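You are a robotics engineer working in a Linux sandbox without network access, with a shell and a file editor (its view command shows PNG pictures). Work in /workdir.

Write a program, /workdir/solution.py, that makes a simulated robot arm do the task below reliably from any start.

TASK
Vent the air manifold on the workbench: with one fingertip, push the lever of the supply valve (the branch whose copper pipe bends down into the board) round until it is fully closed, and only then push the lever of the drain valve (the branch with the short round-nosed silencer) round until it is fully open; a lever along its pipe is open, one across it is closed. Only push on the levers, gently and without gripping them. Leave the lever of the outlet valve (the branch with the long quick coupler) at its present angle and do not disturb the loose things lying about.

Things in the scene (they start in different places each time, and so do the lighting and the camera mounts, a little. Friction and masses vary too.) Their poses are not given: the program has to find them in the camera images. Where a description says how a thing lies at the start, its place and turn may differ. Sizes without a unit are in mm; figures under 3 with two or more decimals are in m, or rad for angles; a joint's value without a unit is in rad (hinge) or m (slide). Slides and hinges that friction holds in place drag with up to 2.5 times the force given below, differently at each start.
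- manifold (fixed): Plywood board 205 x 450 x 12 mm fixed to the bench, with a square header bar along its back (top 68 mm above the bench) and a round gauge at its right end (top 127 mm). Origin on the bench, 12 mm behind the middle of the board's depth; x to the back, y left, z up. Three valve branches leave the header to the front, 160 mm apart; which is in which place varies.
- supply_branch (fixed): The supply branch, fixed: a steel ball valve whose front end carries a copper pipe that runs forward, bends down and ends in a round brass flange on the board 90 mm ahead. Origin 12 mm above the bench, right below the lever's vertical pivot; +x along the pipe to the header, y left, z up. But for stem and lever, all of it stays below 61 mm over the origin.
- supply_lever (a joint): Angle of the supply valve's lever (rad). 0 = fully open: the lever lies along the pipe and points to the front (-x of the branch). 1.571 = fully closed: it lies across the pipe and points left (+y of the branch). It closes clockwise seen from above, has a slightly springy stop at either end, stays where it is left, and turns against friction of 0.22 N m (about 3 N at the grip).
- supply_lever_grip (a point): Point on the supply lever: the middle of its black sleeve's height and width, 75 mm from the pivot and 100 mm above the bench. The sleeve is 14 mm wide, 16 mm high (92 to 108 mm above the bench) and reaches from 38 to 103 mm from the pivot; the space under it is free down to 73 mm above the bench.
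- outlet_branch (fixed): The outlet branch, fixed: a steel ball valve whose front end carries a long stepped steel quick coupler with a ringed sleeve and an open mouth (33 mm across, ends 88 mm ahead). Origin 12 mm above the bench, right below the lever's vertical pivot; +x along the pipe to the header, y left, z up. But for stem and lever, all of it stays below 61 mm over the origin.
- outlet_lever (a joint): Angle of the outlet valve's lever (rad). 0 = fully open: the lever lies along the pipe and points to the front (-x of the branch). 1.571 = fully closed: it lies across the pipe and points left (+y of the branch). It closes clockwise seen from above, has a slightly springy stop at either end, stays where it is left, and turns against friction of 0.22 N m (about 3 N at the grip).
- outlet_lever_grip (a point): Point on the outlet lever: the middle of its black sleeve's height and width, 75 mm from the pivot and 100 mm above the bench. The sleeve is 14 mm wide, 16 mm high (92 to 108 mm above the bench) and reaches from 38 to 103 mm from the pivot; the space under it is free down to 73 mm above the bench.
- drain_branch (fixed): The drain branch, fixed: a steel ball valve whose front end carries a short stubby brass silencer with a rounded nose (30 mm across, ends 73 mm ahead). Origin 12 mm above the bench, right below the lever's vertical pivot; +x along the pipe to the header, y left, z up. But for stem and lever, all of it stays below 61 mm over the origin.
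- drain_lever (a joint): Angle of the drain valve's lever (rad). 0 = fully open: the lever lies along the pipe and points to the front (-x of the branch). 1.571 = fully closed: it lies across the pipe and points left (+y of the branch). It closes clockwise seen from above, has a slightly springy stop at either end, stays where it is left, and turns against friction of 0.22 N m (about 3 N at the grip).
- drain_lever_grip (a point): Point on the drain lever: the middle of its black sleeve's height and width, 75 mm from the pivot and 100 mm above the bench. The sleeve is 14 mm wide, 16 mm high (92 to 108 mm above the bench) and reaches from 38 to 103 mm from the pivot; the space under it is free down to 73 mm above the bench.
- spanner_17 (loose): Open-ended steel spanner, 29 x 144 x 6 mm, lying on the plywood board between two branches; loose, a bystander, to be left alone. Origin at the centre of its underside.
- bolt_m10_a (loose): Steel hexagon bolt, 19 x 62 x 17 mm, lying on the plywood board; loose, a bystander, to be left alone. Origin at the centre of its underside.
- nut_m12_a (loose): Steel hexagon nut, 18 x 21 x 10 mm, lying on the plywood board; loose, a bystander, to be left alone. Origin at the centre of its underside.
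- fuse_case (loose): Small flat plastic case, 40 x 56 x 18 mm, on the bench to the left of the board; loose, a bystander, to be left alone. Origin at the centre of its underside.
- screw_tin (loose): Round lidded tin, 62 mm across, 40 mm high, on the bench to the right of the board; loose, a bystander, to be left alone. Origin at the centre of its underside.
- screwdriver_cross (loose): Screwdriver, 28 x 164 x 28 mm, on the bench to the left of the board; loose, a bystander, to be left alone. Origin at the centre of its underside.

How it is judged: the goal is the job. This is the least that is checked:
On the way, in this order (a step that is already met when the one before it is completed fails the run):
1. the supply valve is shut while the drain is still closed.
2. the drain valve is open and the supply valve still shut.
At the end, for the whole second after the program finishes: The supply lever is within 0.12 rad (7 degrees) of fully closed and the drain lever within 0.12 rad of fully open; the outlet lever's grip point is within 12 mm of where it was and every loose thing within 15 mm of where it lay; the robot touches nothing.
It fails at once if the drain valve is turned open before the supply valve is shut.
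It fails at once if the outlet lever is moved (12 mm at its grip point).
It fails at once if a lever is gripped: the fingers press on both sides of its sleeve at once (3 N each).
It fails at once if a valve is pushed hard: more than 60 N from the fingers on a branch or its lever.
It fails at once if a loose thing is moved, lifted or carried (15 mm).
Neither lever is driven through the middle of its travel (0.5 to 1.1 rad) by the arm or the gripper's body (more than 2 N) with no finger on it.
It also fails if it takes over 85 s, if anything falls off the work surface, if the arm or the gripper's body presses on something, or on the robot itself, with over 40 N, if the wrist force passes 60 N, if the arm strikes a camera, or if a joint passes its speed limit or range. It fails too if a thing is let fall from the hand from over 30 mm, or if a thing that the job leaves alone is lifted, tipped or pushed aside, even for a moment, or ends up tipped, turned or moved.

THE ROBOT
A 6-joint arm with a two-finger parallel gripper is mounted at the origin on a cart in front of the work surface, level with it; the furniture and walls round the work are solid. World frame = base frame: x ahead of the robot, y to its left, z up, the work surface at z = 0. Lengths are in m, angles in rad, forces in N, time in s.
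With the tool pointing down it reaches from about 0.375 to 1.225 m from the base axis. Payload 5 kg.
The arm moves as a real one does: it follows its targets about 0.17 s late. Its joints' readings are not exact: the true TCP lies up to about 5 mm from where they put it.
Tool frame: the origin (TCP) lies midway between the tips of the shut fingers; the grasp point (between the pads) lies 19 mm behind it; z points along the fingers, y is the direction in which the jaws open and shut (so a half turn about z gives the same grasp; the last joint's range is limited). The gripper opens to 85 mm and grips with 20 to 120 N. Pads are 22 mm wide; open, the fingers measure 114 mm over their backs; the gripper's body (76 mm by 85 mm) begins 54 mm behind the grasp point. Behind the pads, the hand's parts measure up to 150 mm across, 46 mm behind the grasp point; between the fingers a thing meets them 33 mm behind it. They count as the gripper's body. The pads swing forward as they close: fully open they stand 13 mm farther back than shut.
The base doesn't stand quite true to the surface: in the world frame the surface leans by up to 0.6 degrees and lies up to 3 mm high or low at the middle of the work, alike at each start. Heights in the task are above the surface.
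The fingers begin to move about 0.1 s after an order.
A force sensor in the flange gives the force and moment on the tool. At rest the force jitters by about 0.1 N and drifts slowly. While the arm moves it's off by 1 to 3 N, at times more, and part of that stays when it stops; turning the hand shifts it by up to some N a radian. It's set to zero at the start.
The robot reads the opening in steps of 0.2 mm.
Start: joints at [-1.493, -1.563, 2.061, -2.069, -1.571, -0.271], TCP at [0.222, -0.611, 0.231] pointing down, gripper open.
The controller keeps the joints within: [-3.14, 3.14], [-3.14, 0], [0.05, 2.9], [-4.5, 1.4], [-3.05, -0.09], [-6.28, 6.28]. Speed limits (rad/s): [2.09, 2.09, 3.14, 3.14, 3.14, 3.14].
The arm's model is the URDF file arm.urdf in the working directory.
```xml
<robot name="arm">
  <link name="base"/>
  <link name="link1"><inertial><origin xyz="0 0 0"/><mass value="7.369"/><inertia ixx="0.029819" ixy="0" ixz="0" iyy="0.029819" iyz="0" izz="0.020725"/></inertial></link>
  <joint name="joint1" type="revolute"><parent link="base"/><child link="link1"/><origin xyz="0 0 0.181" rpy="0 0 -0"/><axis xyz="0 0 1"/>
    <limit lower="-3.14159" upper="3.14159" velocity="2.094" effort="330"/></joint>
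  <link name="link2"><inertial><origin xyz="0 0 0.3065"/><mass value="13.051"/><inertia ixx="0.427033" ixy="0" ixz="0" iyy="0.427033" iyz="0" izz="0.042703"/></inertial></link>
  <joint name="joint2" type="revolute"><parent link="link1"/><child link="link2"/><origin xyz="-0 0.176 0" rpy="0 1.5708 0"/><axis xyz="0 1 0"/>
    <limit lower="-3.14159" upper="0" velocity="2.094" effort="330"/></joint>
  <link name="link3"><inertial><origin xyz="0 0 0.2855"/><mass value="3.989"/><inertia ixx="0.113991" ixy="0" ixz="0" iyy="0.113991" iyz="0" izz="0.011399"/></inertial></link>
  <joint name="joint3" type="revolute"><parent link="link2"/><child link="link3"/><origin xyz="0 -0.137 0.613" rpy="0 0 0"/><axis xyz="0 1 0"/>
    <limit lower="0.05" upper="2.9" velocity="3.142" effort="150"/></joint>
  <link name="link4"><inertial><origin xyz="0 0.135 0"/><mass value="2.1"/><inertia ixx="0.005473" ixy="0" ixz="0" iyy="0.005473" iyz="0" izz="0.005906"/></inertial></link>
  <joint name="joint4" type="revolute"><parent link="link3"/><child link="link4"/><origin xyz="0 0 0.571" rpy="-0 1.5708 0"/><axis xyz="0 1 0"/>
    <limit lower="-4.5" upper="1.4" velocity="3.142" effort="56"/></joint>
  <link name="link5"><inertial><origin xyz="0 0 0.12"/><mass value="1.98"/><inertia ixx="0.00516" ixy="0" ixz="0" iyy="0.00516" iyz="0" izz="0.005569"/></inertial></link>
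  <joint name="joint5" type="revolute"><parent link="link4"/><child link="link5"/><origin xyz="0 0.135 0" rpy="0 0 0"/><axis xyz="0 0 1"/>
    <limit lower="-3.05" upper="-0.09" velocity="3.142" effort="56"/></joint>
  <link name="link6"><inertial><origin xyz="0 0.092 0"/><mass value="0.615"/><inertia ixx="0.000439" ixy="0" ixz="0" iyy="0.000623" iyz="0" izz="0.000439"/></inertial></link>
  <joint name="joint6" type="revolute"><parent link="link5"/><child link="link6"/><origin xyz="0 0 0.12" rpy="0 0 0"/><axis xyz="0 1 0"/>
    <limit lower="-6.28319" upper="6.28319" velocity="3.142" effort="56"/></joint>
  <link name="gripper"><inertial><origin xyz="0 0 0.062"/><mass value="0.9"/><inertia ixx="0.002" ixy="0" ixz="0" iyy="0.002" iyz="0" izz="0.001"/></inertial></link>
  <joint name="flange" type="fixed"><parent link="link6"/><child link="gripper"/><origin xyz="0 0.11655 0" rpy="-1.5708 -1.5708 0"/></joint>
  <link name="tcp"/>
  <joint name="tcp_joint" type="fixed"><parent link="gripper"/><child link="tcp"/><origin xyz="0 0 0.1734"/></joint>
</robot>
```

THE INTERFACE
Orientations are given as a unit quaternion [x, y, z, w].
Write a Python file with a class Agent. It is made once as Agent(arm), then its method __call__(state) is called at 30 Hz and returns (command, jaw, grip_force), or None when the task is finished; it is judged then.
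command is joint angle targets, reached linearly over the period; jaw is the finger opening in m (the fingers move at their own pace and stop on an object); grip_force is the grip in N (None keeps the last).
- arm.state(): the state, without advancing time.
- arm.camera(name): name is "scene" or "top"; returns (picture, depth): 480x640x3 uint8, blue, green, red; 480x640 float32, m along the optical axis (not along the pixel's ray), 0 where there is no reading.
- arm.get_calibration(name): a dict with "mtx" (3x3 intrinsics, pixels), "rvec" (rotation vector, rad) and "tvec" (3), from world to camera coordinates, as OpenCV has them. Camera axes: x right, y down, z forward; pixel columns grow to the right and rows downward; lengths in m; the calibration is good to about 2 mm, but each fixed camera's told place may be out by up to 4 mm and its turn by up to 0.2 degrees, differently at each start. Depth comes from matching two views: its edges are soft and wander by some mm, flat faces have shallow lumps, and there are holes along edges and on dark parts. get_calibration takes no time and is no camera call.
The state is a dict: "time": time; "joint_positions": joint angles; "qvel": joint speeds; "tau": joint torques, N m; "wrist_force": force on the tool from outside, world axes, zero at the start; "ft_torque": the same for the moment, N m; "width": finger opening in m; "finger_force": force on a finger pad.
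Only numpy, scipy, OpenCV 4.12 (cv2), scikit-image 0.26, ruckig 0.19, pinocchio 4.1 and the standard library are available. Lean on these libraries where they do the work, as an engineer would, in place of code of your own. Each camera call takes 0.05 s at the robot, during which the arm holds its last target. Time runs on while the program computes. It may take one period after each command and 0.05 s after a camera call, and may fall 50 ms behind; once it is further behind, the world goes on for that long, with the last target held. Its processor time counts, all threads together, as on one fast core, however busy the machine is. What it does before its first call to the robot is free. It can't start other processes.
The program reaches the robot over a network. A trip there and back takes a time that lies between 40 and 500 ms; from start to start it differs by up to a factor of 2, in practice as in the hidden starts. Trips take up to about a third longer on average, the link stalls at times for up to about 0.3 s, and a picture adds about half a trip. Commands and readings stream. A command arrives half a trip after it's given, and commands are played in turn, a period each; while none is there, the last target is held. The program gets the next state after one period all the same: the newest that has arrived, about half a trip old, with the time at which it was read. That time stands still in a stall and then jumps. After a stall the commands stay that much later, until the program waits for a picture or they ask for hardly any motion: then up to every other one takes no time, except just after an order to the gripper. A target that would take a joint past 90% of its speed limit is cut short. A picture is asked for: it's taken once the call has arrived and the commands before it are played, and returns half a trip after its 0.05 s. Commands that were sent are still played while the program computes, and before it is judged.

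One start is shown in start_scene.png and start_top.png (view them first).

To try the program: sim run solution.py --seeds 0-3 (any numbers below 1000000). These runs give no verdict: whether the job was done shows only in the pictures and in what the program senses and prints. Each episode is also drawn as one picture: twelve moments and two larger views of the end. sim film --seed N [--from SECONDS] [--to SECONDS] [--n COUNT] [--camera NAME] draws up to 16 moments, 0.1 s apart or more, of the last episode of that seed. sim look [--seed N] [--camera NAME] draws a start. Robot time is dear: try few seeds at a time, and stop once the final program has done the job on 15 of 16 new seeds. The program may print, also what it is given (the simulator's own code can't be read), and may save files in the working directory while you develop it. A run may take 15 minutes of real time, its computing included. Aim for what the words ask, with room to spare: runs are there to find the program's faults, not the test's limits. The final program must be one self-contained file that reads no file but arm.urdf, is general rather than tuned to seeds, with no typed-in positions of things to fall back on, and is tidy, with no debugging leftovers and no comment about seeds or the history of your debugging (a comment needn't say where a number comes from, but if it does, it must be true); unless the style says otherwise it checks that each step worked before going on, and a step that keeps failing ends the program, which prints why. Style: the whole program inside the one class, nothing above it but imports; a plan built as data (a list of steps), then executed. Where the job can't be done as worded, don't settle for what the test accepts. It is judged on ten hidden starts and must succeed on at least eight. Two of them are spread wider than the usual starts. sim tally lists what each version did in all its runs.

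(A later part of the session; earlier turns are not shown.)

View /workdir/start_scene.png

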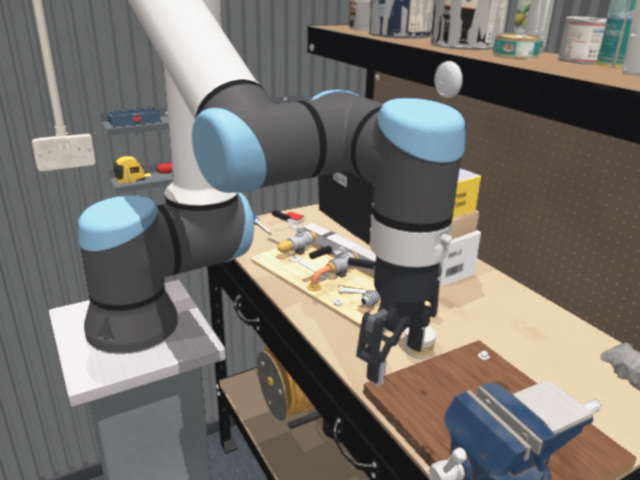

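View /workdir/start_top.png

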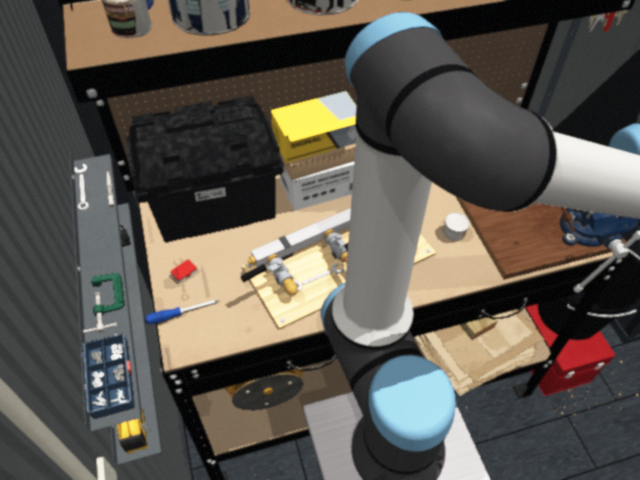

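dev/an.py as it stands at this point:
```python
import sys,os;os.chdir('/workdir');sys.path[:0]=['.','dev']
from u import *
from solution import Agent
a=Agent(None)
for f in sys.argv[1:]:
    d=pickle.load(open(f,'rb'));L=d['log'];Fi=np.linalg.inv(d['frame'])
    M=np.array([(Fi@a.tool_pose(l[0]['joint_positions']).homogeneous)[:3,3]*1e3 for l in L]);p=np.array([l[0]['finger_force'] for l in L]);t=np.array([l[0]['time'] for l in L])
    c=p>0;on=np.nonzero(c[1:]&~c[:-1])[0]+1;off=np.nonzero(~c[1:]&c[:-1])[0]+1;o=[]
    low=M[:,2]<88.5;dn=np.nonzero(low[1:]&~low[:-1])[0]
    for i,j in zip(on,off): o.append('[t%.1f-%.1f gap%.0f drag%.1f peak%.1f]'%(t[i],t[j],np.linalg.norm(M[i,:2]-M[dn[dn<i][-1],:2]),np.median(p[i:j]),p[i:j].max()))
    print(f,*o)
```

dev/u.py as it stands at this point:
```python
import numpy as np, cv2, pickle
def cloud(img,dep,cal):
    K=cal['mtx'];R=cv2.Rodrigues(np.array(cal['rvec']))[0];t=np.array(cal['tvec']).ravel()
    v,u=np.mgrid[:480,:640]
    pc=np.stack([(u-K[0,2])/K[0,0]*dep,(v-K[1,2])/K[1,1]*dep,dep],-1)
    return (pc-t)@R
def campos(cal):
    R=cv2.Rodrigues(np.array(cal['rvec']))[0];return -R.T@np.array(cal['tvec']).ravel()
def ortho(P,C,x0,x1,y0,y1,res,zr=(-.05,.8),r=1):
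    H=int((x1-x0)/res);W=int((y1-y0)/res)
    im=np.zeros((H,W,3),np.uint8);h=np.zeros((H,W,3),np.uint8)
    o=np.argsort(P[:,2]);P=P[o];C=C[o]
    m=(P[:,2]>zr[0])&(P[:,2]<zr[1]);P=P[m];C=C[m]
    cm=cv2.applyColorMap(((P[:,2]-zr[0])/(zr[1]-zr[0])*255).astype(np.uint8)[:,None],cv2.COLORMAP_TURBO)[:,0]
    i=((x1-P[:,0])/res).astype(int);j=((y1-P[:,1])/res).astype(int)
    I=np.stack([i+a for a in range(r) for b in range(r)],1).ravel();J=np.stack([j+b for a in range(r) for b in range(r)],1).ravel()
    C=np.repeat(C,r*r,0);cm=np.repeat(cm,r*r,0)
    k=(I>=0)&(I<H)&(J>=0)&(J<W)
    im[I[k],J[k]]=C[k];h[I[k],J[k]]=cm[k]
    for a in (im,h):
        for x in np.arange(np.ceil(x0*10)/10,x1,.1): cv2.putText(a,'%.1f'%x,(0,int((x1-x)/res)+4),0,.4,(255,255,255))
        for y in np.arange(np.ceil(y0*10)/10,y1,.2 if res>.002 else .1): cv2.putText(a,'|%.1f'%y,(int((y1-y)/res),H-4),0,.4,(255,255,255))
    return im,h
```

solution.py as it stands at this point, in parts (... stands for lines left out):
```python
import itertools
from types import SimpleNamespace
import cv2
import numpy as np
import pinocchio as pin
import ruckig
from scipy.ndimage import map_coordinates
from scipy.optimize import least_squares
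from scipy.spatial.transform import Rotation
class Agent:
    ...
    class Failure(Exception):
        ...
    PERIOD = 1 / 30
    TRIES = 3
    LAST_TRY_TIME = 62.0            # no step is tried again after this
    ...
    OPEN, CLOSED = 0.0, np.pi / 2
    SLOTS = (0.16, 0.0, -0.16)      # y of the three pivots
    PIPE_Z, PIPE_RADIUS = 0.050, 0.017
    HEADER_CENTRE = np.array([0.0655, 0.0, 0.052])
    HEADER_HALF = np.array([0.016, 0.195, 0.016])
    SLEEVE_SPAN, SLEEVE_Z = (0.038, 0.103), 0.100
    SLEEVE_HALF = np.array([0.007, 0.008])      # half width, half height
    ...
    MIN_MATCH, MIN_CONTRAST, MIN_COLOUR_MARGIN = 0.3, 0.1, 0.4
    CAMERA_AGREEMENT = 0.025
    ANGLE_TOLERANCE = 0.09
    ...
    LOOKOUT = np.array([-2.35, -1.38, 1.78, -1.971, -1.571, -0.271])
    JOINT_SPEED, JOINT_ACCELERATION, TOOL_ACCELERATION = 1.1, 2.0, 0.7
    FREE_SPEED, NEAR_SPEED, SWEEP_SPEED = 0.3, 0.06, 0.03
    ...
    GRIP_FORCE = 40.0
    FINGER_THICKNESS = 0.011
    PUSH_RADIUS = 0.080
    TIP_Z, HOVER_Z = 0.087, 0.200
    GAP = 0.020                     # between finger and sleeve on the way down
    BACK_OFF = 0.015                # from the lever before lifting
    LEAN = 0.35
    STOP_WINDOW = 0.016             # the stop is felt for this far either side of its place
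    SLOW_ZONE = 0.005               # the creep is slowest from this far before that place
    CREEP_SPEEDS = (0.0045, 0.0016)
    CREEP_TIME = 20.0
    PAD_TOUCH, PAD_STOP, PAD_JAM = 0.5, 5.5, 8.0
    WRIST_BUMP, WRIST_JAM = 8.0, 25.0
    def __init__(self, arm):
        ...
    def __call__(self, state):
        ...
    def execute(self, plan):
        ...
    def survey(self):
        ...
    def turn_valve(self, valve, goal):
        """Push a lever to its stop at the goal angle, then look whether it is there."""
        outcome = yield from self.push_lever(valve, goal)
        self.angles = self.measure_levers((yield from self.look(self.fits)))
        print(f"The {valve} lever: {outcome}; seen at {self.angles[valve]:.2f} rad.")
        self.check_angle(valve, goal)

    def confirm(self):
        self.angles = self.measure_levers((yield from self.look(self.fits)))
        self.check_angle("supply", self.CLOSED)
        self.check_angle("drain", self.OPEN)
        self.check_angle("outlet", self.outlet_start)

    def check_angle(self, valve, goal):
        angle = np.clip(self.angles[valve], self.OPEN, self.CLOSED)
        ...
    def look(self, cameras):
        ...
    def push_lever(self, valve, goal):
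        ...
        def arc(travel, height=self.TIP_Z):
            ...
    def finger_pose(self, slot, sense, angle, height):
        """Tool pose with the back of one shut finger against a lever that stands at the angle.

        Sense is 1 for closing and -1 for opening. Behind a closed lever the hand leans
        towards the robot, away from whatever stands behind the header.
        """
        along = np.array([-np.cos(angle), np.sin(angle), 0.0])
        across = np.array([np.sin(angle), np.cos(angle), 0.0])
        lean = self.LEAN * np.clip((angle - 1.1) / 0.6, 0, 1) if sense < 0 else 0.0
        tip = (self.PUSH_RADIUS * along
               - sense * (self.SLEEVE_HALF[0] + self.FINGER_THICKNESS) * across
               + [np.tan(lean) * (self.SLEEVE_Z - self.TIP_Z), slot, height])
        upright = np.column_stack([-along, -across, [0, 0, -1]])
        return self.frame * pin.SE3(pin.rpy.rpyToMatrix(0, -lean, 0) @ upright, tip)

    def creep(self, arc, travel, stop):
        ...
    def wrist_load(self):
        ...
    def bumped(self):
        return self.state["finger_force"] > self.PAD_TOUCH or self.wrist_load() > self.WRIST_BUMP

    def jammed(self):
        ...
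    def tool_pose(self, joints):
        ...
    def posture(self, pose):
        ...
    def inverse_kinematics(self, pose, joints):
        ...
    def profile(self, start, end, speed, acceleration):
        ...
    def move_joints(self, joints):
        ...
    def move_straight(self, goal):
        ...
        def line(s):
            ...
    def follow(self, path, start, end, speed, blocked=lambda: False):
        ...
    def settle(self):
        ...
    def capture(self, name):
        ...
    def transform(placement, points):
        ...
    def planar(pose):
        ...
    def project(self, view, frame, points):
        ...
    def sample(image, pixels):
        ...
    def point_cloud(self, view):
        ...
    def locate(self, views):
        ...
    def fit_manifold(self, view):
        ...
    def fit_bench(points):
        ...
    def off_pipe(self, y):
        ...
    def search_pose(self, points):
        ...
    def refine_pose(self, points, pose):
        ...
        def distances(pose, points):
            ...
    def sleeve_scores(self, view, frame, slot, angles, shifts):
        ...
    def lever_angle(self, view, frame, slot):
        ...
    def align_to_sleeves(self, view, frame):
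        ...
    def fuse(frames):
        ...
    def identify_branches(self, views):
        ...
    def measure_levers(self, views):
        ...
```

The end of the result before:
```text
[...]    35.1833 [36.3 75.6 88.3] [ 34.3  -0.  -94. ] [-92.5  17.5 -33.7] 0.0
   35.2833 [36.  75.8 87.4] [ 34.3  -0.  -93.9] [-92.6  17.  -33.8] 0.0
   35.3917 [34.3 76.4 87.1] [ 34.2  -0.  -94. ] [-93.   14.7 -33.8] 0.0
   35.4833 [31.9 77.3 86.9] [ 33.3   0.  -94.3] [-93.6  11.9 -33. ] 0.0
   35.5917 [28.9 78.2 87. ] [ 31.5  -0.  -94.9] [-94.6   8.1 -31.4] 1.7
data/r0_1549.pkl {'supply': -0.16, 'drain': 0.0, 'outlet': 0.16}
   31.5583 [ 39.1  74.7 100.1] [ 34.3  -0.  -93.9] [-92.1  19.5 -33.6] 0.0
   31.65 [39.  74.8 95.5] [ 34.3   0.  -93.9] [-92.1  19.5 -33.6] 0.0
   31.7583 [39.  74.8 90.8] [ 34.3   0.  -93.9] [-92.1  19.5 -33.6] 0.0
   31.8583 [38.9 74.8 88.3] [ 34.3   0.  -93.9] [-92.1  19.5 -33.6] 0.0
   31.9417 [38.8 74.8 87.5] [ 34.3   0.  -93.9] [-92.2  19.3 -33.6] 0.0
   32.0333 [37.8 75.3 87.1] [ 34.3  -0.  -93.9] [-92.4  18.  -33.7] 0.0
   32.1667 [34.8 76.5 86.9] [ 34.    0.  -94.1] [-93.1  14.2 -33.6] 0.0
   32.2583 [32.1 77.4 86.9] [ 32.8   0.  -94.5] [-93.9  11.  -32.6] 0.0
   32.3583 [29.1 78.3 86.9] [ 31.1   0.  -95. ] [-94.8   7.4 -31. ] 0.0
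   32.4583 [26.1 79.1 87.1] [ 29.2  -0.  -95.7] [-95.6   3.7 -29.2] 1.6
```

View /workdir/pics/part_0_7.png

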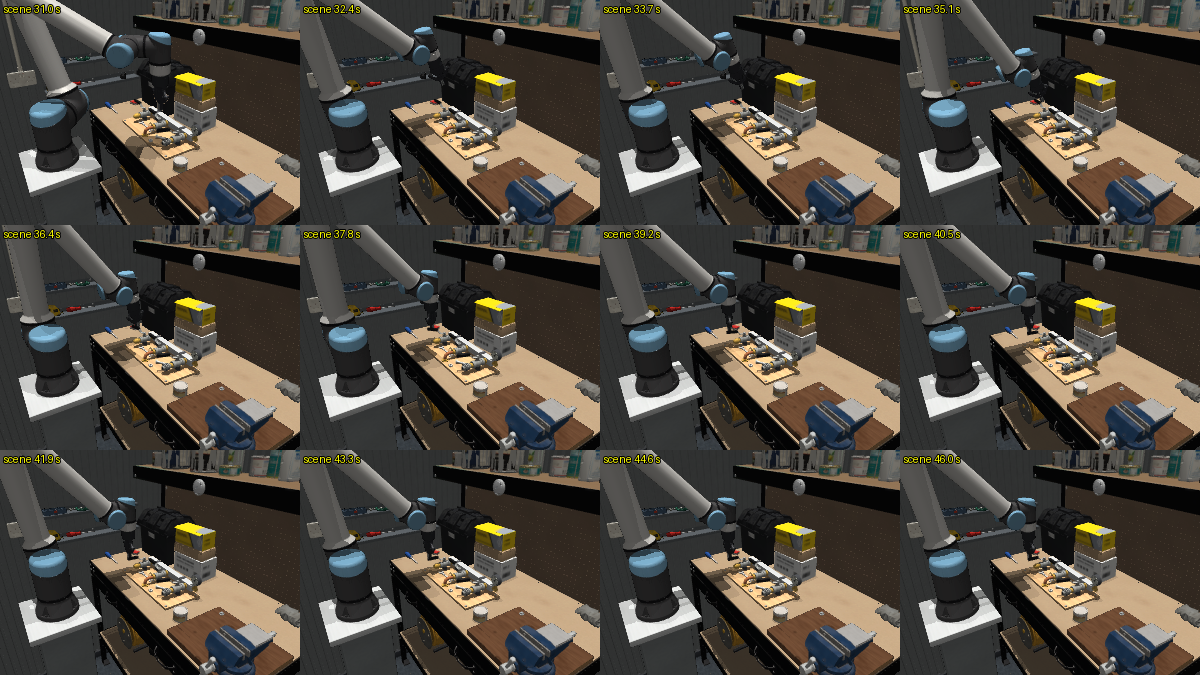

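```bash
cd /workdir; python - <<'E'
s=open('solution.py').read()
s=s.replace('''        tip = (self.PUSH_RADIUS * along
''','''        overhang = np.tan(lean) * (self.SLEEVE_Z + self.SLEEVE_HALF[1] - self.TIP_Z)
        tip = (self.PUSH_RADIUS * along
''').replace("+ [np.tan(lean) * (self.SLEEVE_Z - self.TIP_Z), slot, height])","+ [overhang, slot, height])")
s=s.replace('''return self.state["finger_force"] > self.PAD_TOUCH or self.wrist_load()''','''return self.state["finger_force"] > self.PAD_STOP or self.wrist_load()''')
open('solution.py','w').write(s)
E
cat solution.py dev/logtail.py - > dev/fault.py <<'E'
_L=Agent
class Agent(_L):
    n=0
    def creep(s,arc,travel,stop):
        s.n+=1
        if s.n==1: return travel,True
        return (yield from super().creep(arc,travel,stop))
E
sim run dev/fault.py --seeds 0; python dev/an.py $(ls -t data/r*|head -1); sed -n '/- perception/,$p' solution.py; awk 'length>100' solution.py
```

```text
seed 0: ran (66.56 s, 0.58 s of it while the program computed)
  peaks (forces smoothed over 0.04 s; joint_speed as a share of its limit): {'wrist_N': 20.21, 'joint_speed': 0.65}
  printed:
      6_1826 ['top', 'scene'] [ 0.529  0.017 -0.   ] yaw -0.08 {'supply': 0.0, 'drain': -0.16, 'outlet': 0.16} {'supply': 0.03, 'drain': 1.53, 'outlet': 0.53}
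    The supply lever: pushed to its stop; seen at 1.37 rad.
    Could not shut the supply valve: the supply lever is at 1.37 rad, not 1.57.
      creep end rel. predicted stop 0.8 mm
    The supply lever: pushed to its stop; seen at 1.58 rad.
      creep end rel. predicted stop -1.8 mm
    The drain lever: pushed to its stop; seen at 0.02 rad.
    Done: the supply valve is shut and the drain valve is open.
      {'supply': 1.58, 'drain': 0.02, 'outlet': 0.53}
seed 0 drawn, picture: /workdir/pics/film_16_0.png
1 run
data/r6_1826.pkl [t9.7-13.5 gap20 drag2.6 peak2.6] [t27.1-35.4 gap20 drag2.5 peak7.9] [t49.1-59.1 gap17 drag1.9 peak5.4]
    # ------------------------------------------------------------- perception

    def capture(self, name):
        picture, depth = self.arm.camera(name)
        calibration = self.arm.get_calibration(name)
        rotation = cv2.Rodrigues(np.array(calibration["rvec"], float))[0]
        grey = cv2.cvtColor(picture, cv2.COLOR_BGR2GRAY).astype(np.float32)
        return SimpleNamespace(
            name=name, picture=picture, depth=depth, grey=grey,
            matrix=np.array(calibration["mtx"], float),
            from_world=pin.SE3(rotation, np.array(calibration["tvec"], float).ravel()))

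    @staticmethod
    def transform(placement, points):
        return points @ placement.rotation.T + placement.translation

    @staticmethod
    def planar(pose):
        """The placement at (x, y, yaw)."""
        return pin.SE3(pin.rpy.rpyToMatrix(0, 0, pose[2]), np.array([pose[0], pose[1], 0.0]))

    def project(self, view, frame, points):
        """Pixels (column, row) of points given in the frame."""
        rays = self.transform(view.from_world * frame, points) @ view.matrix.T
        return rays[..., :2] / rays[..., 2:]

    @staticmethod
    def sample(image, pixels):
        return map_coordinates(image, [pixels[..., 1], pixels[..., 0]], order=1, mode="nearest")

    def point_cloud(self, view):
        """World points near bench height, within the arm's working area."""
        rows, columns = np.nonzero(view.depth > 0)
        rays = np.c_[columns, rows, np.ones(len(rows))] @ np.linalg.inv(view.matrix).T
        points = self.transform(view.from_world.inverse(), rays * view.depth[rows, columns, None])
        return points[np.all((points > [0.25, -0.5, -0.03]) & (points < [0.85, 0.5, 0.14]), axis=1)]

    def locate(self, views):
        """The manifold frame by camera name.

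        A camera's view may be wholly or partly blocked, so the best match leads and
        the other camera counts only if it agrees.
        """
        fits = {view.name: self.fit_manifold(view) for view in views}
        fits = {name: fit for name, fit in fits.items() if fit is not None}
        if not fits:
            raise self.Failure("neither camera shows it")
        best = max(fits.values(), key=lambda fit: fit.match).frame.translation
        return {name: fit.frame for name, fit in fits.items()
                if np.linalg.norm(fit.frame.translation - best) < self.CAMERA_AGREEMENT}

    def fit_manifold(self, view):
        """The manifold frame as this camera sees it and how well it matches, or None."""
        points = self.point_cloud(view)
        if len(points) < 10000:
            return None
        bench = self.fit_bench(points)
        points = self.transform(bench.inverse(), points)
        pose, match = self.search_pose(points)
        if match < self.MIN_MATCH:
            return None
        frame = bench * self.planar(self.refine_pose(points, pose))
        return SimpleNamespace(frame=self.align_to_sleeves(view, frame), match=match)

    @staticmethod
    def fit_bench(points):
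        """A frame in the plane of the bench top."""
        design = np.c_[points[:, :2], np.ones(len(points))]
        plane = np.array([0.0, 0.0, np.percentile(points[:, 2], 20)])
        for band in (0.007, 0.006, 0.005, 0.004, 0.004, 0.004):
            near = np.abs(design @ plane - points[:, 2]) < band
            plane = np.linalg.lstsq(design[near], points[near, 2], rcond=None)[0]
        return pin.SE3(pin.exp3(np.array([plane[1], -plane[0], 0.0])), np.array([0, 0, plane[2]]))

    def off_pipe(self, y):
        """Sideways distance from the nearest of the three pipes."""
        return np.abs(y[..., None] - self.SLOTS).min(axis=-1)

    def search_pose(self, points):
        """Match the outline of header and pipes to a plan view; return (x, y, yaw) and the match."""
        cell, half = 0.004, np.array([25, 56])
        corner = points[:, :2].min(axis=0) - cell * half
        cells = ((points[:, :2] - corner) / cell).round().astype(int)
        raised = np.zeros(cells.max(axis=0) + half + 1, np.float32)
        raised[tuple(cells[np.abs(points[:, 2] - 0.061) < 0.016].T)] = 1
        raised = cv2.GaussianBlur(raised, (0, 0), 1)
        grid = np.mgrid[-half[0]:half[0] + 1, -half[1]:half[1] + 1] * cell
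        best = (None, -1.0)
        for yaw in np.arange(-0.7, 0.71, 0.035):
            x = np.cos(yaw) * grid[0] + np.sin(yaw) * grid[1]
            y = np.cos(yaw) * grid[1] - np.sin(yaw) * grid[0]
            header = ((np.abs(x - self.HEADER_CENTRE[0]) < self.HEADER_HALF[0])
                      & (np.abs(y) < self.HEADER_HALF[1]))
            pipes = (self.off_pipe(y) < self.PIPE_RADIUS) & (np.abs(x + 0.01) < 0.06)
            outline = np.float32(header | pipes)
            scores = cv2.matchTemplate(raised, outline, cv2.TM_CCOEFF) / (outline.var() * outline.size)
            if scores.max() > best[1]:
                peak = np.array(np.unravel_index(scores.argmax(), scores.shape))
                best = (np.r_[corner + (peak + half) * cell, yaw], scores.max())
        return best

    def refine_pose(self, points, pose):
        """Robust fit of the header and the valve bodies to the depth points."""
        def distances(pose, points):
            local = self.transform(self.planar(pose).inverse(), points)
            outside = np.abs(local - self.HEADER_CENTRE) - self.HEADER_HALF
            header = (np.linalg.norm(np.maximum(outside, 0), axis=1)
                      + np.minimum(outside.max(axis=1), 0))
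            axis = np.c_[np.maximum(np.abs(local[:, 0] - 0.015) - 0.035, 0),
                         self.off_pipe(local[:, 1]), local[:, 2] - self.PIPE_Z]
            return np.minimum(header, np.linalg.norm(axis, axis=1) - self.PIPE_RADIUS)

        points = points[(points[:, 2] > 0.04) & (points[:, 2] < 0.072)]
        in_front = self.transform(self.planar(pose).inverse(), points)[:, 0] < -0.03
        points = points[(distances(pose, points) < 0.012) & ~in_front]
        return least_squares(distances, pose, args=(points,), loss="cauchy", f_scale=0.002,
                             x_scale=[1, 1, 5], max_nfev=30).x

    def sleeve_scores(self, view, frame, slot, angles, shifts):
        """How well a dark sleeve's outline fits the picture, for each angle and pixel shift."""
        around = np.linspace(0, 2 * np.pi, 12, endpoint=False)
        section = self.SLEEVE_HALF * np.c_[np.cos(around), np.sin(around)] + [0, self.SLEEVE_Z]
        corners = np.array([(x, y, z) for x in self.SLEEVE_SPAN for y, z in section])
        edges, normals = [], []
        for angle in angles:
            lever = frame * self.planar((0.0, slot, np.pi - angle))
            hull = cv2.convexHull(np.float32(self.project(view, lever, corners)))[:, 0]
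            sides = np.roll(hull, -1, axis=0) - hull
            lengths = np.linalg.norm(sides, axis=1)
            ends = np.cumsum(lengths)
            along = (np.arange(60) + 0.5) / 60 * ends[-1]
            side = np.searchsorted(ends, along)
            tangent = sides[side] / lengths[side, None]
            edges.append(hull[side] + tangent * (along - ends[side] + lengths[side])[:, None])
            normals.append(tangent[:, ::-1] * [1, -1])
        edges = np.array(edges)[:, None] + np.asarray(shifts)[None, :, None]
        step = 1.3 * np.array(normals)[:, None]
        inside, outside = self.sample(view.grey, edges - step), self.sample(view.grey, edges + step)
        return ((outside - inside) / (outside + inside + 20)).mean(axis=-1)

    def lever_angle(self, view, frame, slot):
        """The best fitting angle of one lever, and its score."""
        angles = np.arange(self.OPEN - 0.2, self.CLOSED + 0.2, 0.01)
        scores = self.sleeve_scores(view, frame, slot, angles, np.zeros((1, 2)))[:, 0]
        return angles[scores.argmax()], scores.max()

    def align_to_sleeves(self, view, frame):
        """Nudge the frame along the bench until the three sleeves fit the picture best."""
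        cell, half = 0.001, 8
        slides = np.mgrid[-half:half + 1, -half:half + 1, :1].reshape(3, -1).T * cell
        nudges = np.mgrid[-5:5.1:0.5, -5:5.1:0.5, -30:31:3].reshape(3, -1).T / 1000
        total = -0.02 * np.sum((nudges / [0.004, 0.004, 0.02]) ** 2, axis=1)
        for slot in self.SLOTS:
            pivot = np.array([0.0, slot, self.SLEEVE_Z])
            shifts = self.project(view, frame, pivot + slides) - self.project(view, frame, pivot)
            angles = self.lever_angle(view, frame, slot)[0] + np.arange(-0.14, 0.141, 0.02)
            table = self.sleeve_scores(view, frame, slot, angles, shifts).max(axis=0)
            moved = np.c_[nudges[:, 1], nudges[:, 0] - slot * nudges[:, 2]]
            total += self.sample(table.reshape(2 * half + 1, -1), moved / cell + half)
        return frame * self.planar(nudges[total.argmax()])

    @staticmethod
    def fuse(frames):
        """The mean of the cameras' frames, its height split with the nominal bench at z = 0."""
        origin = np.mean([frame.translation for frame in frames], axis=0) * [1, 1, 0.5]
        rotation = Rotation.from_matrix([frame.rotation for frame in frames]).mean()
        return pin.SE3(rotation.as_matrix(), origin)

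    def identify_branches(self, views):
        """Tell the branches by their front ends: copper pipe, brass silencer, steel coupler."""
        bend = np.linspace(0, np.pi / 2, 12)
        line = np.linspace(0, 1, 12)
        spines = {
            "supply": np.c_[-0.062 - 0.028 * np.sin(bend), 0 * bend, 0.022 + 0.028 * np.cos(bend)],
            "drain": np.c_[-0.045 - 0.020 * line, 0 * line, self.PIPE_Z + 0 * line],
            "outlet": np.c_[-0.058 - 0.022 * line, 0 * line, self.PIPE_Z + 0 * line],
        }
        share = dict.fromkeys(itertools.product(spines, self.SLOTS), 0.0)
        for view in views:
            hue, saturation, value = cv2.split(cv2.cvtColor(view.picture, cv2.COLOR_BGR2HSV))
            colours = {
                "supply": (saturation > 100) & ((hue < 14) | (hue > 175)),
                "drain": (saturation > 110) & (hue >= 14) & (hue < 30),
                "outlet": saturation < 60,
            }
            for valve, spine in spines.items():
                mask = np.float32(colours[valve] & (value > 60))
                for slot in self.SLOTS:
                    pixels = self.project(view, self.fits[view.name], spine + [0, slot, 0])
                    share[valve, slot] += self.sample(mask, pixels).mean() / len(views)
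        ranking = sorted((sum(share[pair] for pair in zip(spines, order)), order)
                         for order in itertools.permutations(self.SLOTS))
        if ranking[-1][0] - ranking[-2][0] < self.MIN_COLOUR_MARGIN:
            raise self.Failure("its branches cannot be told apart")
        return dict(zip(spines, ranking[-1][1]))

    def measure_levers(self, views):
        """Each lever's angle, from the cameras that show its sleeve."""
        angles = {}
        for valve, slot in self.slots.items():
            seen = np.array([self.lever_angle(view, self.fits[view.name], slot) for view in views])
            best_angle, best_score = seen[seen[:, 1].argmax()]
            if best_score < self.MIN_CONTRAST:
                raise self.Failure(f"the {valve} lever cannot be seen")
            seen = seen[np.abs(seen[:, 0] - best_angle) < 0.15]
            angles[valve] = np.average(seen[:, 0], weights=seen[:, 1] ** 2)
        return angles
        """Match the outline of header and pipes to a plan view; return (x, y, yaw) and the match."""
            scores = cv2.matchTemplate(raised, outline, cv2.TM_CCOEFF) / (outline.var() * outline.size)
```

```bash
cd /workdir; python - <<'E'
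s=open('solution.py').read()
s=s.replace('"""Match the outline of header and pipes to a plan view; return (x, y, yaw) and the match."""','"""Match the header and pipes to a plan view; return (x, y, yaw) and the match."""')
s=s.replace('''            scores = cv2.matchTemplate(raised, outline, cv2.TM_CCOEFF) / (outline.var() * outline.size)
''','''            scores = cv2.matchTemplate(raised, outline, cv2.TM_CCOEFF)
            scores /= outline.var() * outline.size
''')
s=s.replace('''        cell, half = 0.001, 8
''','''        cell, half = 0.001, 8
        # Each sleeve is scored over a grid of slides; a nudge (x, y, yaw) picks one for each.
''')
s=s.replace('''    def confirm(self):
''','''    def confirm(self):
        """Look once more: supply shut, drain open, outlet as it was found."""
''')
open('solution.py','w').write(s)
E
cat > dev/mg.py <<'E'
import sys,os,glob;os.chdir('/workdir');sys.path[:0]=['.','dev']
from u import *
from solution import Agent
class Arm:
    def camera(s,n): return s.p[1:3]
    def get_calibration(s,n): return s.p[3]
arm=Arm();a=Agent(arm);A=np.arange(-.2,1.77,.01)
for f in sorted(glob.glob('data/r*')):
    P=[p for p in pickle.load(open(f,'rb'))['pics'] if p[0]=='scene'];arm.p=P[0];fr=a.fit_manifold(a.capture('scene')).frame
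    for p in P[:3]:
        arm.p=p;v=a.capture('scene');o=[]
        for s in a.SLOTS:
            S=a.sleeve_scores(v,fr,s,A,np.zeros((1,2)))[:,0];b=A[S.argmax()];o.append('%5.2f (%.2f vs %.2f)'%(b,S.max(),S[abs(A-b)>.3].max()))
        print(f,*o)
E
python dev/mg.py
```

```text
data/r0_1549.pkl  0.50 (0.43 vs 0.01)  1.53 (0.33 vs 0.11)  0.05 (0.37 vs 0.09)
data/r0_1549.pkl  0.50 (0.43 vs 0.01)  1.53 (0.33 vs 0.11)  1.58 (0.36 vs 0.09)
data/r0_1549.pkl  0.50 (0.43 vs 0.00)  0.03 (0.39 vs 0.08)  1.58 (0.36 vs 0.09)
data/r1_1617.pkl  0.50 (0.43 vs 0.01)  1.53 (0.33 vs 0.11)  0.05 (0.37 vs 0.09)
data/r1_1617.pkl  0.50 (0.43 vs 0.01)  1.53 (0.33 vs 0.11)  1.58 (0.36 vs 0.09)
data/r2_1678.pkl  0.12 (0.31 vs 0.01)  1.50 (0.23 vs 0.10)  0.72 (0.21 vs 0.06)
data/r2_1678.pkl  1.57 (0.24 vs 0.06)  1.50 (0.23 vs 0.10)  0.72 (0.21 vs 0.06)
data/r2_1678.pkl  1.57 (0.24 vs 0.06)  0.00 (0.31 vs 0.08)  0.73 (0.20 vs 0.06)
data/r2_1679.pkl  1.50 (0.32 vs 0.04)  0.15 (0.27 vs 0.07)  1.38 (0.21 vs 0.06)
data/r2_1679.pkl  1.50 (0.31 vs 0.04)  1.60 (0.23 vs 0.08)  1.38 (0.21 vs 0.07)
data/r2_1679.pkl  0.01 (0.35 vs 0.06)  1.60 (0.24 vs 0.08)  1.38 (0.21 vs 0.07)
data/r2_1680.pkl  1.53 (0.26 vs 0.04)  0.08 (0.28 vs 0.07)  0.40 (0.26 vs 0.06)
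data/r2_1680.pkl  1.53 (0.26 vs 0.04)  1.58 (0.28 vs 0.10)  0.40 (0.26 vs 0.06)
data/r2_1680.pkl  0.00 (0.39 vs 0.07)  1.58 (0.28 vs 0.10)  0.40 (0.26 vs 0.06)
data/r2_1681.pkl  1.55 (0.18 vs 0.05) -0.01 (0.42 vs 0.07)  0.05 (0.38 vs 0.08)
data/r2_1681.pkl  1.55 (0.18 vs 0.05) -0.01 (0.42 vs 0.07)  1.56 (0.36 vs 0.11)
data/r2_1681.pkl -0.04 (0.46 vs 0.04) -0.02 (0.42 vs 0.07)  1.56 (0.36 vs 0.11)
data/r6_1826.pkl  0.55 (0.23 vs 0.03)  0.05 (0.25 vs 0.05)  1.54 (0.26 vs 0.10)
data/r6_1826.pkl  0.55 (0.23 vs 0.03)  1.38 (0.24 vs 0.07)  1.54 (0.26 vs 0.09)
data/r6_1826.pkl  0.55 (0.23 vs 0.03)  1.59 (0.27 vs 0.07)  1.54 (0.26 vs 0.10)
```

```bash
cd /workdir; sim run solution.py --seeds 100-107
```

```text
seed 100: ran (57.09 s, 0.49 s of it while the program computed)
  peaks (forces smoothed over 0.04 s; joint_speed as a share of its limit): {'wrist_N': 16.3, 'joint_speed': 0.66}
  printed:
    The supply lever: pushed to its stop; seen at 1.61 rad.
    The drain lever: pushed to its stop; seen at 0.01 rad.
    Done: the supply valve is shut and the drain valve is open.
seed 101: ran (54.72 s, 0.22 s of it while the program computed)
  peaks (forces smoothed over 0.04 s; joint_speed as a share of its limit): {'wrist_N': 16.63, 'joint_speed': 0.67}
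  printed:
    The supply lever: pushed to its stop; seen at 1.56 rad.
    The drain lever: pushed to its stop; seen at 0.01 rad.
    Done: the supply valve is shut and the drain valve is open.
seed 102: ran (55.85 s, 0.57 s of it while the program computed)
  peaks (forces smoothed over 0.04 s; joint_speed as a share of its limit): {'wrist_N': 13.28, 'joint_speed': 0.64}
  printed:
    The supply lever: pushed to its stop; seen at 1.58 rad.
    The drain lever: pushed to its stop; seen at -0.01 rad.
    Done: the supply valve is shut and the drain valve is open.
seed 103: ran (58.65 s, 0.39 s of it while the program computed)
  peaks (forces smoothed over 0.04 s; joint_speed as a share of its limit): {'wrist_N': 18.99, 'joint_speed': 0.57}
  printed:
    The supply lever: pushed to its stop; seen at 1.59 rad.
    The drain lever: pushed to its stop; seen at 0.01 rad.
    Done: the supply valve is shut and the drain valve is open.
seed 104: ran (60.92 s, 0.55 s of it while the program computed)
  peaks (forces smoothed over 0.04 s; joint_speed as a share of its limit): {'wrist_N': 14.21, 'joint_speed': 0.65}
  printed:
    The supply lever: pushed to its stop; seen at 1.59 rad.
    The drain lever: pushed to its stop; seen at -0.02 rad.
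    Done: the supply valve is shut and the drain valve is open.
seed 105: ran (58.55 s, 0.53 s of it while the program computed)
  peaks (forces smoothed over 0.04 s; joint_speed as a share of its limit): {'wrist_N': 15.54, 'joint_speed': 0.63}
  printed:
    The supply lever: pushed to its stop; seen at 1.58 rad.
    The drain lever: pushed to its stop; seen at 0.01 rad.
    Done: the supply valve is shut and the drain valve is open.
seed 106: ran (57.81 s, 0.63 s of it while the program computed)
  peaks (forces smoothed over 0.04 s; joint_speed as a share of its limit): {'wrist_N': 15.73, 'joint_speed': 0.64}
  printed:
    The supply lever: pushed to its stop; seen at 1.58 rad.
    The drain lever: pushed to its stop; seen at -0.00 rad.
    Done: the supply valve is shut and the drain valve is open.
seed 107: ran (54.0 s, 0.59 s of it while the program computed)
  peaks (forces smoothed over 0.04 s; joint_speed as a share of its limit): {'wrist_N': 16.15, 'joint_speed': 0.57}
  printed:
    The supply lever: pushed to its stop; seen at 1.60 rad.
    The drain lever: pushed to its stop; seen at 0.02 rad.
    Done: the supply valve is shut and the drain valve is open.
seed 100 drawn, picture: /workdir/pics/film_24_100.png
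seed 101 drawn, picture: /workdir/pics/film_24_101.png
seed 102 drawn, picture: /workdir/pics/film_24_102.png
seed 103 drawn, picture: /workdir/pics/film_24_103.png
seed 104 drawn, picture: /workdir/pics/film_24_104.png
seed 105 drawn, picture: /workdir/pics/film_24_105.png
seed 106 drawn, picture: /workdir/pics/film_24_106.png
seed 107 drawn, picture: /workdir/pics/film_24_107.png
8 run
```

```bash
cd /workdir; sim run solution.py --seeds 108-115 | grep -v drawn; sim tally solution.py; python - <<'E'
import cv2,glob,numpy as np
for g,R in enumerate((range(100,108),range(108,116))):
    T=[]
    for s in R:
        im=cv2.imread(glob.glob(f'pics/film_*_{s}.png')[0])
        t=np.hstack([cv2.resize(im[65:165,95:235],(336,240),interpolation=cv2.INTER_CUBIC),cv2.resize(im[825:985,125:445],(480,240),interpolation=cv2.INTER_CUBIC),cv2.resize(im[835:995,805:1045],(360,240),interpolation=cv2.INTER_CUBIC)])[:,336:]
        t=cv2.convertScaleAbs(t,alpha=1.3);cv2.putText(t,str(s),(4,20),0,.7,(0,0,255),2);T.append(t)
    cv2.imwrite(f'pics/end{g}.png',np.vstack([np.hstack(T[i:i+2]) for i in range(0,8,2)]))
E
```

View /workdir/pics/end0.png

View /workdir/pics/end1.png

```text
seed 108: ran (53.86 s, 0.48 s of it while the program computed)
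  peaks (forces smoothed over 0.04 s; joint_speed as a share of its limit): {'wrist_N': 14.18, 'joint_speed': 0.56}
  printed:
    The supply lever: pushed to its stop; seen at 1.58 rad.
    The drain lever: pushed to its stop; seen at 0.02 rad.
    Done: the supply valve is shut and the drain valve is open.
seed 109: ran (56.88 s, 0.49 s of it while the program computed)
  peaks (forces smoothed over 0.04 s; joint_speed as a share of its limit): {'wrist_N': 14.38, 'joint_speed': 0.57}
  printed:
    The supply lever: pushed to its stop; seen at 1.58 rad.
    The drain lever: pushed to its stop; seen at 0.02 rad.
    Done: the supply valve is shut and the drain valve is open.
seed 110: ran (57.38 s, 0.47 s of it while the program computed)
  peaks (forces smoothed over 0.04 s; joint_speed as a share of its limit): {'wrist_N': 16.44, 'joint_speed': 0.65}
  printed:
    The supply lever: pushed to its stop; seen at 1.56 rad.
    The drain lever: pushed to its stop; seen at 0.02 rad.
    Done: the supply valve is shut and the drain valve is open.
seed 111: ran (52.42 s, 0.43 s of it while the program computed)
  peaks (forces smoothed over 0.04 s; joint_speed as a share of its limit): {'wrist_N': 16.48, 'joint_speed': 0.65}
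  printed:
    The supply lever: pushed to its stop; seen at 1.57 rad.
    The drain lever: pushed to its stop; seen at 0.00 rad.
    Done: the supply valve is shut and the drain valve is open.
seed 112: ran (57.11 s, 0.6 s of it while the program computed)
  peaks (forces smoothed over 0.04 s; joint_speed as a share of its limit): {'wrist_N': 17.16, 'joint_speed': 0.67}
  printed:
    The supply lever: pushed to its stop; seen at 1.58 rad.
    The drain lever: pushed to its stop; seen at 0.01 rad.
    Done: the supply valve is shut and the drain valve is open.
seed 113: ran (57.26 s, 0.26 s of it while the program computed)
  peaks (forces smoothed over 0.04 s; joint_speed as a share of its limit): {'wrist_N': 12.83, 'joint_speed': 0.64}
  printed:
    The supply lever: pushed to its stop; seen at 1.59 rad.
    The drain lever: pushed to its stop; seen at 0.01 rad.
    Done: the supply valve is shut and the drain valve is open.
seed 114: ran (56.8 s, 0.38 s of it while the program computed)
  peaks (forces smoothed over 0.04 s; joint_speed as a share of its limit): {'wrist_N': 17.04, 'joint_speed': 0.64}
  printed:
    The supply lever: pushed to its stop; seen at 1.58 rad.
    The drain lever: pushed to its stop; seen at 0.00 rad.
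    Done: the supply valve is shut and the drain valve is open.
seed 115: ran (52.8 s, 0.59 s of it while the program computed)
  peaks (forces smoothed over 0.04 s; joint_speed as a share of its limit): {'wrist_N': 21.96, 'joint_speed': 0.68}
  printed:
    The supply lever: pushed to its stop; seen at 1.57 rad.
    The drain lever: pushed to its stop; seen at 0.02 rad.
    Done: the supply valve is shut and the drain valve is open.
8 run
version 1, dev/cap0.py: 1 runs, on seeds 0; peak wrist force 0 N, highest fall 0 mm, largest shift of a thing to be left alone 0 mm
version 2, dev/cap1.py: 8 runs, on seeds 0-7; peak wrist force 4 N, highest fall 0 mm, largest shift of a thing to be left alone 0 mm
version 3, dev/logged.py: 1 runs, on seeds 1; peak wrist force 48 N, highest fall 0 mm, largest shift of a thing to be left alone 0 mm
version 4, dev/exp.py: 1 runs, on seeds 1; peak wrist force 39 N, highest fall 0 mm, largest shift of a thing to be left alone 0 mm
version 5, dev/logged.py: 4 runs, on seeds 4-7; peak wrist force 20 N, highest fall 0 mm, largest shift of a thing to be left alone 0 mm
version 6, dev/fault.py: 1 runs, on seeds 0; peak wrist force 20 N, highest fall 0 mm, largest shift of a thing to be left alone 0 mm
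version 7, solution.py as it stands: 16 runs, on seeds 100-115; peak wrist force 22 N, highest fall 0 mm, largest shift of a thing to be left alone 0 mm
```

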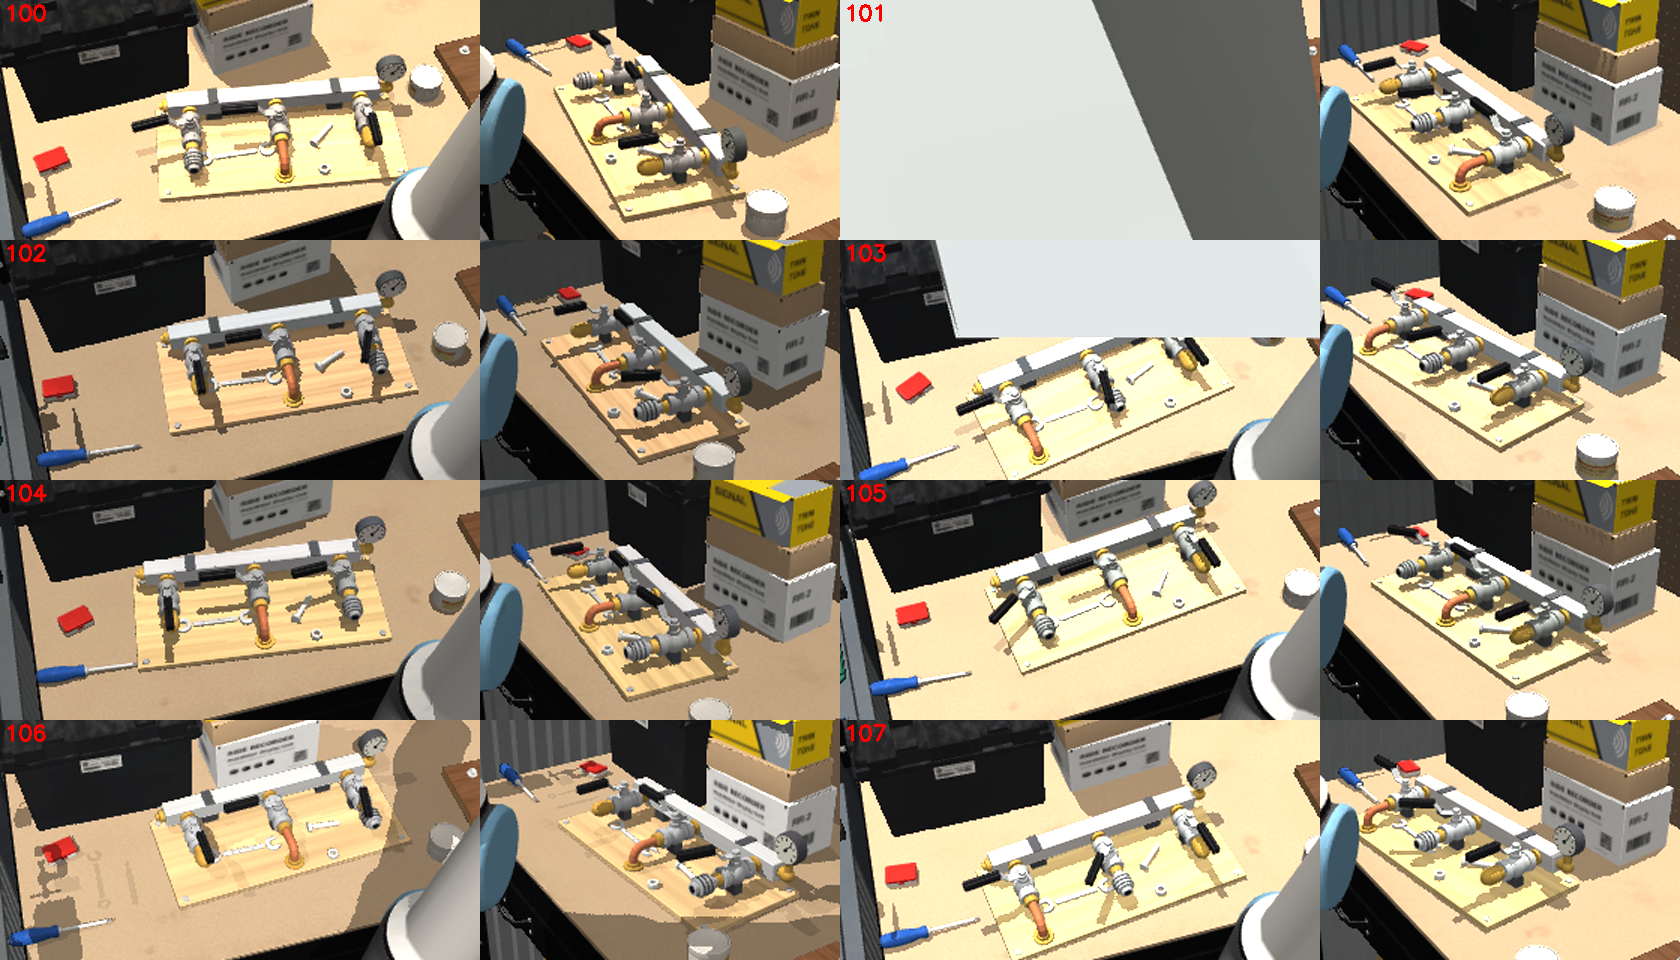

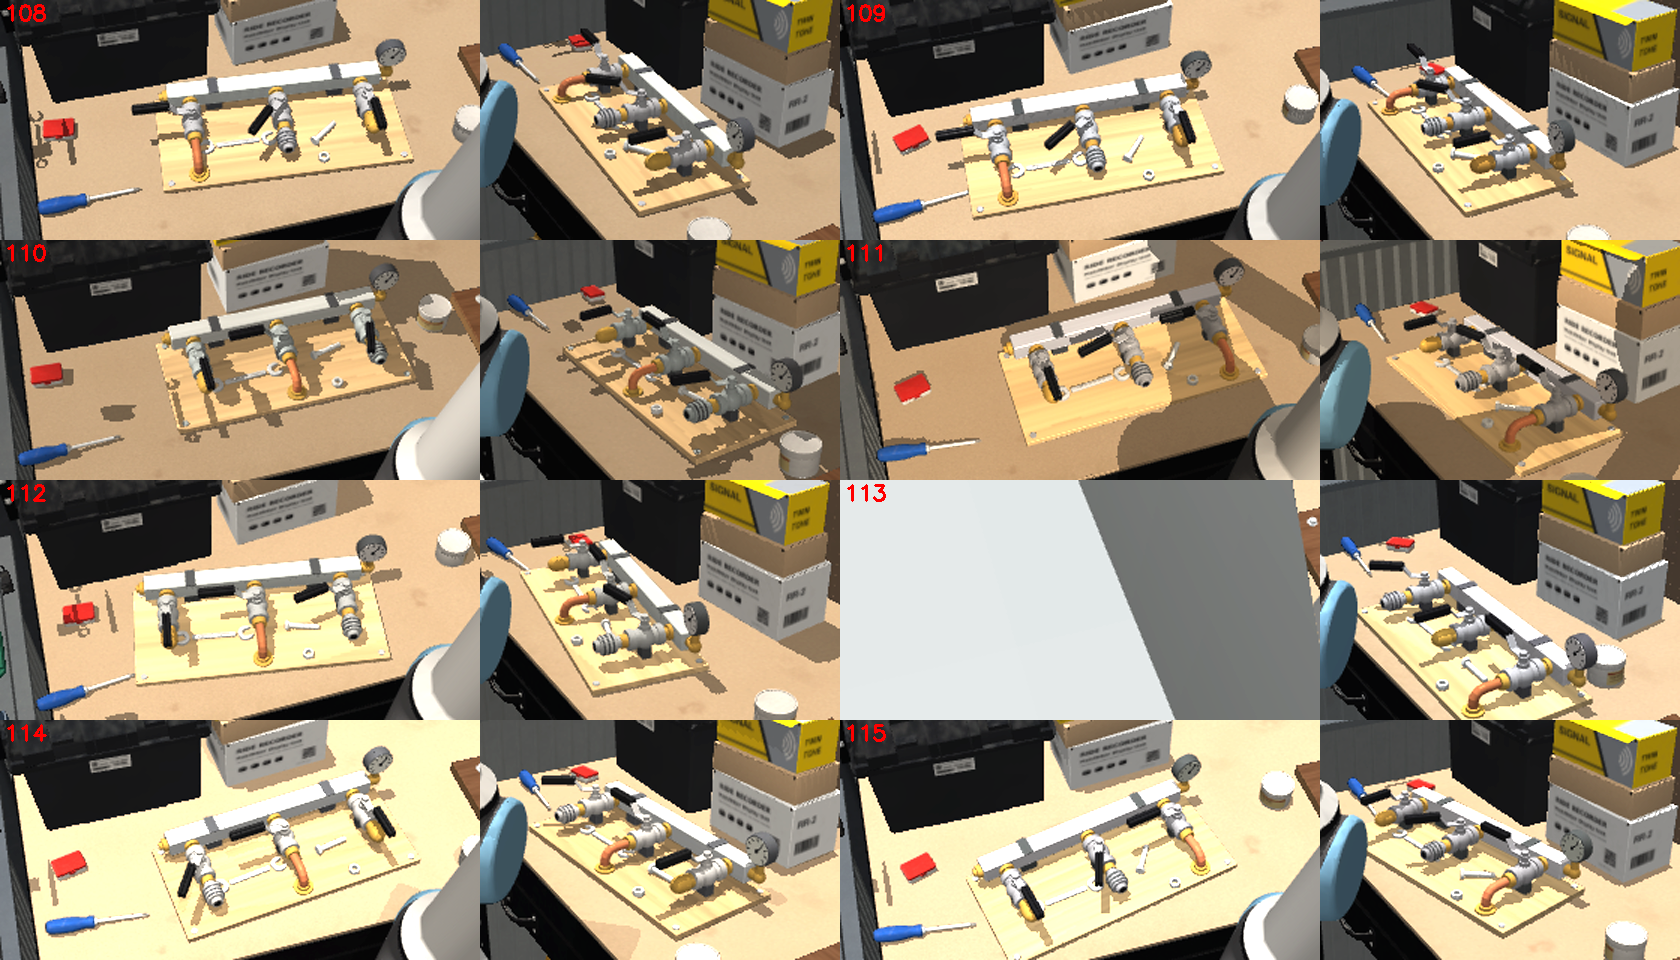

